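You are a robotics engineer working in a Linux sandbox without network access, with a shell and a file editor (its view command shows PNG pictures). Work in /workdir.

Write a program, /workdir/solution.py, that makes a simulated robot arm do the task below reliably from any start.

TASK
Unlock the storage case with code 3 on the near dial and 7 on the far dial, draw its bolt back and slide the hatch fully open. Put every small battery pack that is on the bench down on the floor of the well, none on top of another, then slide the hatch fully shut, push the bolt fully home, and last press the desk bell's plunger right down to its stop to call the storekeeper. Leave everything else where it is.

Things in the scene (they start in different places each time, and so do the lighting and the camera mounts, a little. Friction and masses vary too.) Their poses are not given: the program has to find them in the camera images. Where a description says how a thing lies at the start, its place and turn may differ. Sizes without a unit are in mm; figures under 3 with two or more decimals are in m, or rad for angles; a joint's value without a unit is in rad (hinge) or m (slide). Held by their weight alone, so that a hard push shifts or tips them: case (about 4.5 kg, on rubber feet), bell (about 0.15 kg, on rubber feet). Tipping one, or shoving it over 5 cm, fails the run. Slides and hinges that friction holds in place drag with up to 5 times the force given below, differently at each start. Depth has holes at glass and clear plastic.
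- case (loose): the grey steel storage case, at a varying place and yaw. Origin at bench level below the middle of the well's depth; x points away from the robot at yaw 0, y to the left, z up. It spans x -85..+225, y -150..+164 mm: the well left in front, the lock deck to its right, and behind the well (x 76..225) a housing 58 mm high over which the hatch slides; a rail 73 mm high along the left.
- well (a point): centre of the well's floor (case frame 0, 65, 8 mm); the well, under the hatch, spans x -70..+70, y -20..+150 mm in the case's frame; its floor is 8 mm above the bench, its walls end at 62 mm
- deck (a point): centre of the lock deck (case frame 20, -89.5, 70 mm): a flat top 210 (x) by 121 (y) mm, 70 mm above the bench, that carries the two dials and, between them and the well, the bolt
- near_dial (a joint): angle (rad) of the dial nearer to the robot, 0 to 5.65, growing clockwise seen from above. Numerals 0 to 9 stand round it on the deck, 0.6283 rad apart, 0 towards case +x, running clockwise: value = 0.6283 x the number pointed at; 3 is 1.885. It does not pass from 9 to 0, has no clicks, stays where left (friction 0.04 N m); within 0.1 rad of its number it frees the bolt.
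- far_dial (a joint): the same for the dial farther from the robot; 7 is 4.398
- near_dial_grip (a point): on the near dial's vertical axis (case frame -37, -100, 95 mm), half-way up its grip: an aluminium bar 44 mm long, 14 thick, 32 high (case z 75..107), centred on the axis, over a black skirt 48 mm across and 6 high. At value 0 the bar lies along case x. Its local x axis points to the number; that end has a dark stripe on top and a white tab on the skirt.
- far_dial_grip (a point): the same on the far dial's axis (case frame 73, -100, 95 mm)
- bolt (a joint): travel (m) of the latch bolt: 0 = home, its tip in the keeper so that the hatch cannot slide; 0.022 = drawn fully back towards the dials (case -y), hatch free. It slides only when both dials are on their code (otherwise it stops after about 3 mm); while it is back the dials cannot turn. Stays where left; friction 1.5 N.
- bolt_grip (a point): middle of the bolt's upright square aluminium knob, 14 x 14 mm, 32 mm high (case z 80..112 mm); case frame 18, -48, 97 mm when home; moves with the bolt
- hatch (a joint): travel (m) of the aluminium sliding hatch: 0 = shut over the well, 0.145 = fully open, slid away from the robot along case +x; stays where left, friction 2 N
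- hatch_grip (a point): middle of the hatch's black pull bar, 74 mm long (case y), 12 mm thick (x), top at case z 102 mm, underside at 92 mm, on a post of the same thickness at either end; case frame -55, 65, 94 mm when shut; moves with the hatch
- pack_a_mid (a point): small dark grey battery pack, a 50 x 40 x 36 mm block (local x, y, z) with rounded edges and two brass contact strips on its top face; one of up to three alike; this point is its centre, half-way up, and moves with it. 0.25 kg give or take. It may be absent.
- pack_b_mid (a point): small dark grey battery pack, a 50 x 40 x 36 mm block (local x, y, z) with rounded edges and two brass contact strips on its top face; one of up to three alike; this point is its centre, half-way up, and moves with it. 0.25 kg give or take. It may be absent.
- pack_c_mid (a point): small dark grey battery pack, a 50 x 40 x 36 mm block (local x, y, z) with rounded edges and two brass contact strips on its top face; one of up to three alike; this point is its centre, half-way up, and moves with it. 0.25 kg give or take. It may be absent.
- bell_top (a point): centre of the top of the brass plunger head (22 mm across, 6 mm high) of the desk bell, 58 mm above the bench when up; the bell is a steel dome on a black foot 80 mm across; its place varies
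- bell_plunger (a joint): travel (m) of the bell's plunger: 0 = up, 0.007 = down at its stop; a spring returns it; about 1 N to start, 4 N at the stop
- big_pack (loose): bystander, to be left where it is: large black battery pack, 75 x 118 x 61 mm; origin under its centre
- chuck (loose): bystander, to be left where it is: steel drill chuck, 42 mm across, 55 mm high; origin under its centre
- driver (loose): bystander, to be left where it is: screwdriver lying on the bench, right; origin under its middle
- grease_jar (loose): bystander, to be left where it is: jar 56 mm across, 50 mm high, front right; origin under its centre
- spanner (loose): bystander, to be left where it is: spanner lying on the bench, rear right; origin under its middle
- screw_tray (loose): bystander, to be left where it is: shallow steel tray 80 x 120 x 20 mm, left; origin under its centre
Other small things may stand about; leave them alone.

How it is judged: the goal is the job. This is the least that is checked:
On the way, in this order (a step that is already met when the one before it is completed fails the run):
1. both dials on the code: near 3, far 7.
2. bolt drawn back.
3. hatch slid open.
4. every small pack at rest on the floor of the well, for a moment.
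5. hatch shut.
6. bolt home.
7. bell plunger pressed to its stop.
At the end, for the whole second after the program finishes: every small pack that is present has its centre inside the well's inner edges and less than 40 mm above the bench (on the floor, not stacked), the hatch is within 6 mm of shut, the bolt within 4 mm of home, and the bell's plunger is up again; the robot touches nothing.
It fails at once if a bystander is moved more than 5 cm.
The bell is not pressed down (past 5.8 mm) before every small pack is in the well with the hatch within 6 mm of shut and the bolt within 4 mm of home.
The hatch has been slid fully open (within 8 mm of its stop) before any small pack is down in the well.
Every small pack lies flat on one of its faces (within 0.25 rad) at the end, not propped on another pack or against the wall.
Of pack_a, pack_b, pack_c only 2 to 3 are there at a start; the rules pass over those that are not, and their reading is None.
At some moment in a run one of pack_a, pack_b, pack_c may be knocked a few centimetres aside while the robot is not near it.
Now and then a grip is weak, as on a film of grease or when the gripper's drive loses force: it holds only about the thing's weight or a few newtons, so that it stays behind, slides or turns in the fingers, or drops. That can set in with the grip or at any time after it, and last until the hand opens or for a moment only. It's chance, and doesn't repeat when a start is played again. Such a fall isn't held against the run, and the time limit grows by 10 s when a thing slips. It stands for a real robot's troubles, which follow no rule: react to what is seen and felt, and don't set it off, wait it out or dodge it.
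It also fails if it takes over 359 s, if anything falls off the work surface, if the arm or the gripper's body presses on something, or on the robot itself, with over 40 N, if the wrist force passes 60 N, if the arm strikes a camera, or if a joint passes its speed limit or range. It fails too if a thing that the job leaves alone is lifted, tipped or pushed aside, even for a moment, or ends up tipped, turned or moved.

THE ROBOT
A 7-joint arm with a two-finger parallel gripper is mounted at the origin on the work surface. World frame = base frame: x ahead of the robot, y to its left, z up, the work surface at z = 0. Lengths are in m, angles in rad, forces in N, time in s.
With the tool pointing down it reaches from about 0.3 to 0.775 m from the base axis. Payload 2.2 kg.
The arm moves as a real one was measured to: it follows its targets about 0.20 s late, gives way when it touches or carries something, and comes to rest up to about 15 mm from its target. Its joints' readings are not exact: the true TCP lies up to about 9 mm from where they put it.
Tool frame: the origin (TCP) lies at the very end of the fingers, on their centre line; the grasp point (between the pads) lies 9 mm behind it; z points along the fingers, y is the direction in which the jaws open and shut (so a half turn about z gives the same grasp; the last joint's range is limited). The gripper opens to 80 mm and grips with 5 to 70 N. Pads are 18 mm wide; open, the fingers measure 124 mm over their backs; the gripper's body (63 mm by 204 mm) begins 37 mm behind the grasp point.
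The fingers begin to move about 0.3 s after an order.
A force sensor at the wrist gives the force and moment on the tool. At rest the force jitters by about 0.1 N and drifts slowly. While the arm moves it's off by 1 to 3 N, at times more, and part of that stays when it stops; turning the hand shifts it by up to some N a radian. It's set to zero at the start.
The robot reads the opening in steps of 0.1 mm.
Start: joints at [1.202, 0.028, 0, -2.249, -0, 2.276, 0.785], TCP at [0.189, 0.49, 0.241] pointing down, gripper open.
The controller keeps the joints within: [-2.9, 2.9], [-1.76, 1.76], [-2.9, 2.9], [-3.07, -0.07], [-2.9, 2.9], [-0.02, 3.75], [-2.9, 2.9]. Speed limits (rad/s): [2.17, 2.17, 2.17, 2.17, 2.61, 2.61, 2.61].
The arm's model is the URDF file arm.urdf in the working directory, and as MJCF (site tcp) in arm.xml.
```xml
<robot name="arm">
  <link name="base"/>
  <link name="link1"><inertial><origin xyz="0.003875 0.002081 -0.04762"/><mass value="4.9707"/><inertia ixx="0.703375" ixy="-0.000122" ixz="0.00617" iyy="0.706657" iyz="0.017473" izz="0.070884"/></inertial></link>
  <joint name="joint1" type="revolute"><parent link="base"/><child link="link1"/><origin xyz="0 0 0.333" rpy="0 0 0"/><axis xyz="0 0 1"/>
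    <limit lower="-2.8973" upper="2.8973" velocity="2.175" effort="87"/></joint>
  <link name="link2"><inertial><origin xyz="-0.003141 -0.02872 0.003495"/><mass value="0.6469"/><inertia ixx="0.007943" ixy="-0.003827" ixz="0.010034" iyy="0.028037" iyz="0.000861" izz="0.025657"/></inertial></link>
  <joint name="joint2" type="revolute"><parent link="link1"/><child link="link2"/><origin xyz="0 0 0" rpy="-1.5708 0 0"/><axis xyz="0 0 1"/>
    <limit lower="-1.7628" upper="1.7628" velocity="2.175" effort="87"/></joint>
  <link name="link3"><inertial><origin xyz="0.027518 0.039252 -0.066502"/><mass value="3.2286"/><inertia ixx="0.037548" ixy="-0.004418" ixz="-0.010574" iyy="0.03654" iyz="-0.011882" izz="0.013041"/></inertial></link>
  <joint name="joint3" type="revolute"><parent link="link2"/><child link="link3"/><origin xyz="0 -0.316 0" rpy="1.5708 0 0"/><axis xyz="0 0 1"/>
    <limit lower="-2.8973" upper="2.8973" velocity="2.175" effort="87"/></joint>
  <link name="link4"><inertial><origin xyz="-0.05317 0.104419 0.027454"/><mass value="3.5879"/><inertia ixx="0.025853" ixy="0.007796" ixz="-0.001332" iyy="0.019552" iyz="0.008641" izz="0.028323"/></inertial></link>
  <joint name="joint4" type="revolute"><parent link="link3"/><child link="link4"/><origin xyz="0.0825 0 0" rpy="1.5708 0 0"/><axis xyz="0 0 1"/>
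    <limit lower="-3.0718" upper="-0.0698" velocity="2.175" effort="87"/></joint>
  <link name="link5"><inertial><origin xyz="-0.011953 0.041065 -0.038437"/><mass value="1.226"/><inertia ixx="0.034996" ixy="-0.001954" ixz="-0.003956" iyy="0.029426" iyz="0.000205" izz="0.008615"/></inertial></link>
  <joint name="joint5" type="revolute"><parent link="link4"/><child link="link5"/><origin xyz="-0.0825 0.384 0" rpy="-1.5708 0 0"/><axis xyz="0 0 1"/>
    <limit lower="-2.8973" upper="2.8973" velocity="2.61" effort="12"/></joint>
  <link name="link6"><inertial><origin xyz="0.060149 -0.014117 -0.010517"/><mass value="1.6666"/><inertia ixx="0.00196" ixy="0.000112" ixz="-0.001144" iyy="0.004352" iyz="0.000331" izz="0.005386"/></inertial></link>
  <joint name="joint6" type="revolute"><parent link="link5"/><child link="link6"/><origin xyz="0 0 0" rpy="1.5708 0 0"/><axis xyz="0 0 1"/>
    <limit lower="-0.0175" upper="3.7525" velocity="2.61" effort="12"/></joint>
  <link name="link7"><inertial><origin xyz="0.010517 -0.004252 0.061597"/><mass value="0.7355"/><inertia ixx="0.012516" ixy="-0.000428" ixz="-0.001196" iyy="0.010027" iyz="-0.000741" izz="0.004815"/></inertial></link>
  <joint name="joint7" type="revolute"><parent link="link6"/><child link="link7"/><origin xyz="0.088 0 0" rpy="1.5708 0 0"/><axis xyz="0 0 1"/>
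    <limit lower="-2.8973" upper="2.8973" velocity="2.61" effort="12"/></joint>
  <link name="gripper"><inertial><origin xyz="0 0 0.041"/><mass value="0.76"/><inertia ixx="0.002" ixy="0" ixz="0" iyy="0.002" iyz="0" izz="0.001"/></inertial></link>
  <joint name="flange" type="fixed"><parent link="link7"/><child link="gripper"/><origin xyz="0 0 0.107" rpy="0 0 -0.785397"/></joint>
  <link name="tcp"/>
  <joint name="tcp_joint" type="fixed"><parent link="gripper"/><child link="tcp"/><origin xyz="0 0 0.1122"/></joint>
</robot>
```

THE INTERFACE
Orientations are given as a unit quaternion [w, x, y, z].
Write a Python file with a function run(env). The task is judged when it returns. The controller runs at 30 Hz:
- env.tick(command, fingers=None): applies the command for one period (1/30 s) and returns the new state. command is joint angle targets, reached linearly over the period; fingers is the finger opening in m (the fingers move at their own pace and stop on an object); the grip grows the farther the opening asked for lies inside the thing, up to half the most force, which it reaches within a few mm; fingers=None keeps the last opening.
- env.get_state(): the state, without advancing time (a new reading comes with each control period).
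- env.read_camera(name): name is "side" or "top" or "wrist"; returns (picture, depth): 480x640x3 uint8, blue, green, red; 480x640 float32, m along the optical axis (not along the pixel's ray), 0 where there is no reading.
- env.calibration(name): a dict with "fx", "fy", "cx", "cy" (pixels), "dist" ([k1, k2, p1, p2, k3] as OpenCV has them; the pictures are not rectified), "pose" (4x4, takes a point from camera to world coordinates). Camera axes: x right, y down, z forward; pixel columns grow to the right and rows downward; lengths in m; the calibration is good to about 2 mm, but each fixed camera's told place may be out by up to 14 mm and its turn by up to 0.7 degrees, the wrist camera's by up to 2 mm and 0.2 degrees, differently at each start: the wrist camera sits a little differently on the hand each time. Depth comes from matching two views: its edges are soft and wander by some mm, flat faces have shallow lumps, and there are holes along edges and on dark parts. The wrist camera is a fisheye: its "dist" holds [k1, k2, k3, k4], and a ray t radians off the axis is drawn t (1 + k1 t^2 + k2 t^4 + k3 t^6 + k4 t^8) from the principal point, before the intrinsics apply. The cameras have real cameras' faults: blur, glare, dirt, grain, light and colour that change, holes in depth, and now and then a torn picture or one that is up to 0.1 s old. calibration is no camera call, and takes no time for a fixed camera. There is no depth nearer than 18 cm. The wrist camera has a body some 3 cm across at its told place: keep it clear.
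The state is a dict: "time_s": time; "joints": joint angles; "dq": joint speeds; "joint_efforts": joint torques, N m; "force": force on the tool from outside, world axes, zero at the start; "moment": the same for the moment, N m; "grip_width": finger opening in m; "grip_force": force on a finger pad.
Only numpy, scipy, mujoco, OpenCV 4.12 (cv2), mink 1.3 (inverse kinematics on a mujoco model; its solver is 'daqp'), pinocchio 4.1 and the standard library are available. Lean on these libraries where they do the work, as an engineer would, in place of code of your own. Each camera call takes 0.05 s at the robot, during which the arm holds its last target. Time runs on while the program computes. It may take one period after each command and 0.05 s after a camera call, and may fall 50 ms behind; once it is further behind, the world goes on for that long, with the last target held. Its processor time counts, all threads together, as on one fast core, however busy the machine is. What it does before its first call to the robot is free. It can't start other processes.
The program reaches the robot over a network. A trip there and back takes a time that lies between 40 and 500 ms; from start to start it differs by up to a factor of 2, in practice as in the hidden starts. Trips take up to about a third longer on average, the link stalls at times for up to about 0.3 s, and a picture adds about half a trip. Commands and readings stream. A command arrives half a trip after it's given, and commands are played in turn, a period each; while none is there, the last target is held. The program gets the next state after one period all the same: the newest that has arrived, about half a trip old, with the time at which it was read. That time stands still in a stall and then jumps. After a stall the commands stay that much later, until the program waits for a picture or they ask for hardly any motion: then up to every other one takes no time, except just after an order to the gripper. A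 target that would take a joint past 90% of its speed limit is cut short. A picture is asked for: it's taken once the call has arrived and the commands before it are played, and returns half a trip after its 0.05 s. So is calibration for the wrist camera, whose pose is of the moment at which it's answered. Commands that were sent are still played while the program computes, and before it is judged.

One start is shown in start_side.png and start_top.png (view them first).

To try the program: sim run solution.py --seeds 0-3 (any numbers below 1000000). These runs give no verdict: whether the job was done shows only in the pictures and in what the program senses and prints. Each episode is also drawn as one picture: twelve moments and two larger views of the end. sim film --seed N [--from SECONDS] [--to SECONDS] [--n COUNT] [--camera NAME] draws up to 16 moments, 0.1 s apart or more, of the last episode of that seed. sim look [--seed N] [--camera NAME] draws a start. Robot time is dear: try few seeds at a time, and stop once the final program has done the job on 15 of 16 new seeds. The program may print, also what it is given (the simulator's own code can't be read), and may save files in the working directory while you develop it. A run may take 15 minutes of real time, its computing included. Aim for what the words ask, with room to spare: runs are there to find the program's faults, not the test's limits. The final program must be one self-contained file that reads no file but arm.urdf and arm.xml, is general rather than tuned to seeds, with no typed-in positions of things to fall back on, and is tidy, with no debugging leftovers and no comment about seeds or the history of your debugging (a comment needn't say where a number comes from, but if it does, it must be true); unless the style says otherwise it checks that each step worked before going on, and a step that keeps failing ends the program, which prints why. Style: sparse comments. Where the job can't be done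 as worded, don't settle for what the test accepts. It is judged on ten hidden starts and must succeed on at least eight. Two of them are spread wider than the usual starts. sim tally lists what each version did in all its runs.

View /workdir/start_side.png

View /workdir/start_top.png

```bash
cd /workdir; ls -la; cat arm.xml; sim --help; sim run --help; nproc; python3 -V
```

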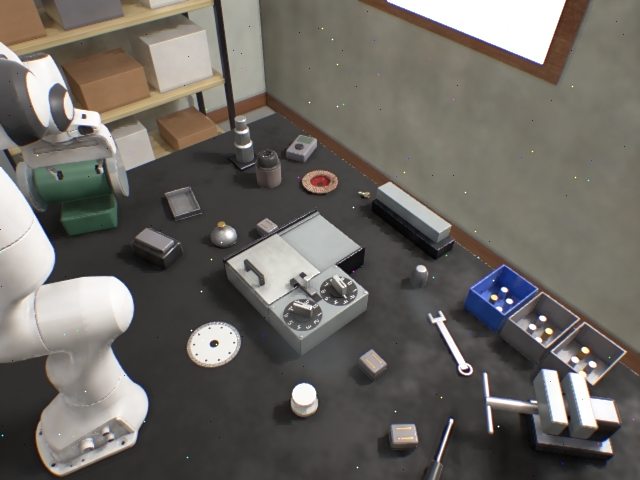

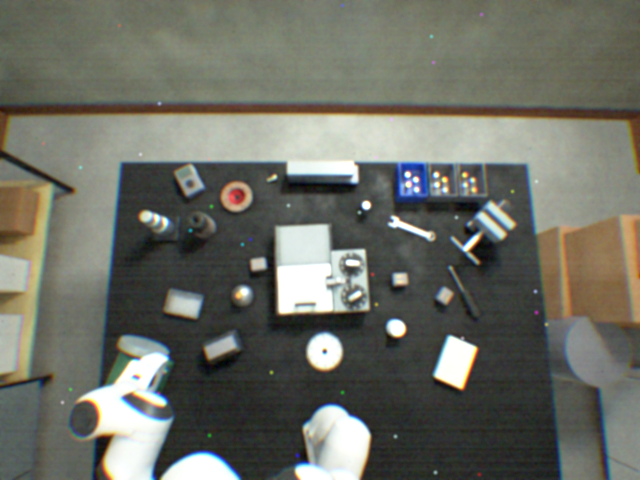

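```text
total 756
drwxr-xr-x  3 agent agent   4096 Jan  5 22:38 .
drwxr-xr-x 23 root  root    4096 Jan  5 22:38 ..
-rw-r--r--  1 agent agent   3571 Jan  1  1970 arm.urdf
-rw-r--r--  1 agent agent   2540 Jan  1  1970 arm.xml
drwxr-xr-x  2 agent agent   4096 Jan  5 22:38 pics
-rw-r--r--  1 agent agent 359198 Jan  1  1970 start_side.png
-rw-r--r--  1 agent agent 391902 Jan  1  1970 start_top.png
<mujoco model="arm">
  <compiler angle="radian" eulerseq="XYZ"/>
  <worldbody>
    <body name="link1" pos="0 0 0.333" euler="0 0 0">
      <joint name="joint1" axis="0 0 1" range="-2.8973 2.8973" armature="0.17"/>
      <inertial pos="0.003875 0.002081 -0.04762" mass="4.9707" fullinertia="0.703375 0.706657 0.070884 -0.000122 0.00617 0.017473"/>
      <body name="link2" pos="0 0 0" euler="-1.5708 0 0">
        <joint name="joint2" axis="0 0 1" range="-1.7628 1.7628" armature="0.142"/>
        <inertial pos="-0.003141 -0.02872 0.003495" mass="0.6469" fullinertia="0.007943 0.028037 0.025657 -0.003827 0.010034 0.000861"/>
        <body name="link3" pos="0 -0.316 0" euler="1.5708 0 0">
          <joint name="joint3" axis="0 0 1" range="-2.8973 2.8973" armature="0.112"/>
          <inertial pos="0.027518 0.039252 -0.066502" mass="3.2286" fullinertia="0.037548 0.03654 0.013041 -0.004418 -0.010574 -0.011882"/>
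          <body name="link4" pos="0.0825 0 0" euler="1.5708 0 0">
            <joint name="joint4" axis="0 0 1" range="-3.0718 -0.0698" armature="0.115"/>
            <inertial pos="-0.05317 0.104419 0.027454" mass="3.5879" fullinertia="0.025853 0.019552 0.028323 0.007796 -0.001332 0.008641"/>
            <body name="link5" pos="-0.0825 0.384 0" euler="-1.5708 0 0">
              <joint name="joint5" axis="0 0 1" range="-2.8973 2.8973" armature="0.0456"/>
              <inertial pos="-0.011953 0.041065 -0.038437" mass="1.226" fullinertia="0.034996 0.029426 0.008615 -0.001954 -0.003956 0.000205"/>
              <body name="link6" pos="0 0 0" euler="1.5708 0 0">
                <joint name="joint6" axis="0 0 1" range="-0.0175 3.7525" armature="0.0421"/>
                <inertial pos="0.060149 -0.014117 -0.010517" mass="1.6666" fullinertia="0.00196 0.004352 0.005386 0.000112 -0.001144 0.000331"/>
                <body name="link7" pos="0.088 0 0" euler="1.5708 0 0">
                  <joint name="joint7" axis="0 0 1" range="-2.8973 2.8973" armature="0.0293"/>
                  <inertial pos="0.010517 -0.004252 0.061597" mass="0.7355" fullinertia="0.012516 0.010027 0.004815 -0.000428 -0.001196 -0.000741"/>
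                  <body name="gripper" pos="0 0 0.107" euler="0 0 -0.785397">
                    <inertial pos="0 0 0.041" mass="0.76" diaginertia="0.002 0.002 0.001"/>
                    <site name="tcp" pos="0 0 0.1122"/>
                  </body>
                </body>
              </body>
            </body>
          </body>
        </body>
      </body>
    </body>
  </worldbody>
</mujoco>usage: sim [-h] {run,look,film,tally} ...

positional arguments:
  {run,look,film,tally}

options:
  -h, --help            show this help message and exit
usage: sim run [-h] [--seeds SEEDS] [--film] program

positional arguments:
  program

options:
  -h, --help     show this help message and exit
  --seeds SEEDS
  --film
4
Python 3.13.15
```

```bash
cd /workdir; sim look --help; sim film --help; mkdir -p d; cat > probe.py <<'E'
import numpy as np, pickle, time, os
def run(env):
    o={}
    s=env.get_state(); print(s)
    for n in ['side','top','wrist']:
        c=env.calibration(n); p,d=env.read_camera(n); o[n]=(p,d,c)
        print(n,c,env.get_state()['time_s'])
    o['s']=s
    pickle.dump(o,open('/workdir/d/p_%.3f.pkl'%time.time(),'wb'))
E
time sim run probe.py --seeds 0-1; ls d pics
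```

```text
usage: sim look [-h] [--seed SEED] [--camera CAMERA]

options:
  -h, --help       show this help message and exit
  --seed SEED
  --camera CAMERA
usage: sim film [-h] [--seed SEED] [--from START] [--to STOP] [--n N]
                [--camera CAMERA]

options:
  -h, --help       show this help message and exit
  --seed SEED
  --from START
  --to STOP
  --n N
  --camera CAMERA
seed 0: ran (3.22 s)
  peaks (forces smoothed over 0.04 s; joint_speed as a share of its limit): {'wrist_N': 0.04, 'joint_speed': 0.0}
  printed:
    {'time_s': 0.0, 'joints': array([ 1.20189761e+00,  2.83115073e-02,  2.21772228e-05, -2.24804346e+00,
            7.26229720e-08,  2.27632387e+00,  7.85404370e-01]), 'dq': array([-1.27510162e-03, -6.70794854e-04, -1.10645091e-03, -2.54171758e-04,
            6.83580403e-04,  2.31040222e-03,  2.46912770e-05]), 'joint_efforts': array([ 3.81127148e-03, -2.91767783e+01,  4.61167389e-02,  2.08835404e+01,
            4.78167042e-01,  2.27524592e+00,  2.45626992e-02]), 'force': array([0., 0., 0.]), 'moment': array([-0.00165366, -0.00106965, -0.00248737]), 'grip_force': 0.0, 'grip_width': 0.08052000000000001}
    side {'fx': 471.7, 'fy': 471.7, 'cx': 305.7, 'cy': 263.4, 'dist': array([-0.0166,  0.    ,  0.    ,  0.    ,  0.    ]), 'pose': array([[ 7.91692665e-01, -4.38893547e-01,  4.24964915e-01,
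             5.77705447e-02],
           [-6.10918915e-01, -5.67741984e-01,  5.51767269e-01,
            -6.28300784e-01],
           [-8.96669414e-04, -6.96449204e-01, -7.17605533e-01,
             9.23895833e-01],
           [ 0.00000000e+00,  0.00000000e+00,  0.00000000e+00,
             1.00000000e+00]])} 0.3667
    top {'fx': 332.2857142857143, 'fy': 332.2857142857143, 'cx': 325.7857142857143, 'cy': 260.64285714285717, 'dist': array([-0.0284,  0.    ,  0.    ,  0.    ,  0.    ]), 'pose': array([[-1.29848290e-02, -9.83980529e-01,  1.77802455e-01,
             3.63003043e-01],
           [-9.99915083e-01,  1.25814244e-02, -3.39618321e-03,
             2.32779114e-02],
           [ 1.10477000e-03, -1.77831455e-01, -9.84060340e-01,
             1.21077419e+00],
           [ 0.00000000e+00,  0.00000000e+00,  0.00000000e+00,
             1.00000000e+00]])} 0.9
    wrist {'fx': 213.0, 'fy': 213.1, 'cx': 319.5, 'cy': 239.5, 'dist': array([-0.0129, -0.0052,  0.    ,  0.    ]), 'pose': array([[ 9.33112987e-01, -3.40861480e-01, -1.14514653e-01,
             2.04069929e-01],
           [-3.59582403e-01, -8.85241625e-01, -2.95038575e-01,
             5.57403739e-01],
           [-8.05851706e-04,  3.16481780e-01, -9.48598247e-01,
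             3.33118156e-01],
           [ 0.00000000e+00,  0.00000000e+00,  0.00000000e+00,
             1.00000000e+00]])} 1.7333
seed 1: ran (3.23 s)
  peaks (forces smoothed over 0.04 s; joint_speed as a share of its limit): {'wrist_N': 0.04, 'joint_speed': 0.0}
  printed:
    {'time_s': 0.0, 'joints': array([ 1.20190046e+00,  2.83141233e-02,  1.81962742e-05, -2.24804631e+00,
            8.79003326e-07,  2.27633142e+00,  7.85398728e-01]), 'dq': array([-0.00109014, -0.00020106,  0.00130673,  0.00084005,  0.00084235,
            0.00135031,  0.00038706]), 'joint_efforts': array([ 4.72922503e-03, -2.91699479e+01,  4.94003834e-02,  2.08916713e+01,
            4.84251517e-01,  2.27786929e+00,  2.44557528e-02]), 'force': array([0., 0., 0.]), 'moment': array([ 0.00245456, -0.00561593,  0.00166153]), 'grip_force': 0.0, 'grip_width': 0.08052000000000001}
    side {'fx': 471.7, 'fy': 471.7, 'cx': 305.7, 'cy': 263.4, 'dist': array([-0.0166,  0.    ,  0.    ,  0.    ,  0.    ]), 'pose': array([[ 0.77358116, -0.47100401,  0.4239427 ,  0.05756043],
           [-0.63337183, -0.55324279,  0.54107535, -0.61480348],
           [-0.02030542, -0.68707906, -0.72629888,  0.93927558],
           [ 0.        ,  0.        ,  0.        ,  1.        ]])} 0.3583
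    top {'fx': 332.2857142857143, 'fy': 332.2857142857143, 'cx': 325.7857142857143, 'cy': 260.64285714285717, 'dist': array([-0.0284,  0.    ,  0.    ,  0.    ,  0.    ]), 'pose': array([[-0.01956167, -0.98221052,  0.18676144,  0.33560281],
           [-0.99976074,  0.02104508,  0.00596323,  0.03687033],
           [-0.00978756, -0.18660011, -0.9823872 ,  1.22548163],
           [ 0.        ,  0.        ,  0.        ,  1.        ]])} 0.9083
    wrist {'fx': 213.0, 'fy': 213.1, 'cx': 319.5, 'cy': 239.5, 'dist': array([-0.0129, -0.0052,  0.    ,  0.    ]), 'pose': array([[ 9.33112938e-01, -3.40861625e-01, -1.14514615e-01,
             2.04069628e-01],
           [-3.59582529e-01, -8.85241587e-01, -2.95038535e-01,
             5.57403788e-01],
           [-8.05784863e-04,  3.16481729e-01, -9.48598264e-01,
             3.33116265e-01],
           [ 0.00000000e+00,  0.00000000e+00,  0.00000000e+00,
             1.00000000e+00]])} 1.775
2 run
d:
p_1799188741.045.pkl
p_1799188741.134.pkl

pics:

real	0m4.895s
user	0m0.007s
sys	0m0.015s
```

```bash
cd /workdir; for s in 0 1 2 3 4 5 6 7 8 9 10 11; do sim look --seed $s --camera top; done; ls . pics
```

```text
picture: /workdir/pics/look_1.png
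picture: /workdir/pics/look_2.png
picture: /workdir/pics/look_3.png
picture: /workdir/pics/look_4.png
picture: /workdir/pics/look_5.png
picture: /workdir/pics/look_6.png
picture: /workdir/pics/look_7.png
picture: /workdir/pics/look_8.png
picture: /workdir/pics/look_9.png
picture: /workdir/pics/look_10.png
picture: /workdir/pics/look_11.png
picture: /workdir/pics/look_12.png
.:
arm.urdf
arm.xml
d
pics
probe.py
start_side.png
start_top.png

pics:
look_1.png
look_10.png
look_11.png
look_12.png
look_2.png
look_3.png
look_4.png
look_5.png
look_6.png
look_7.png
look_8.png
look_9.png
```

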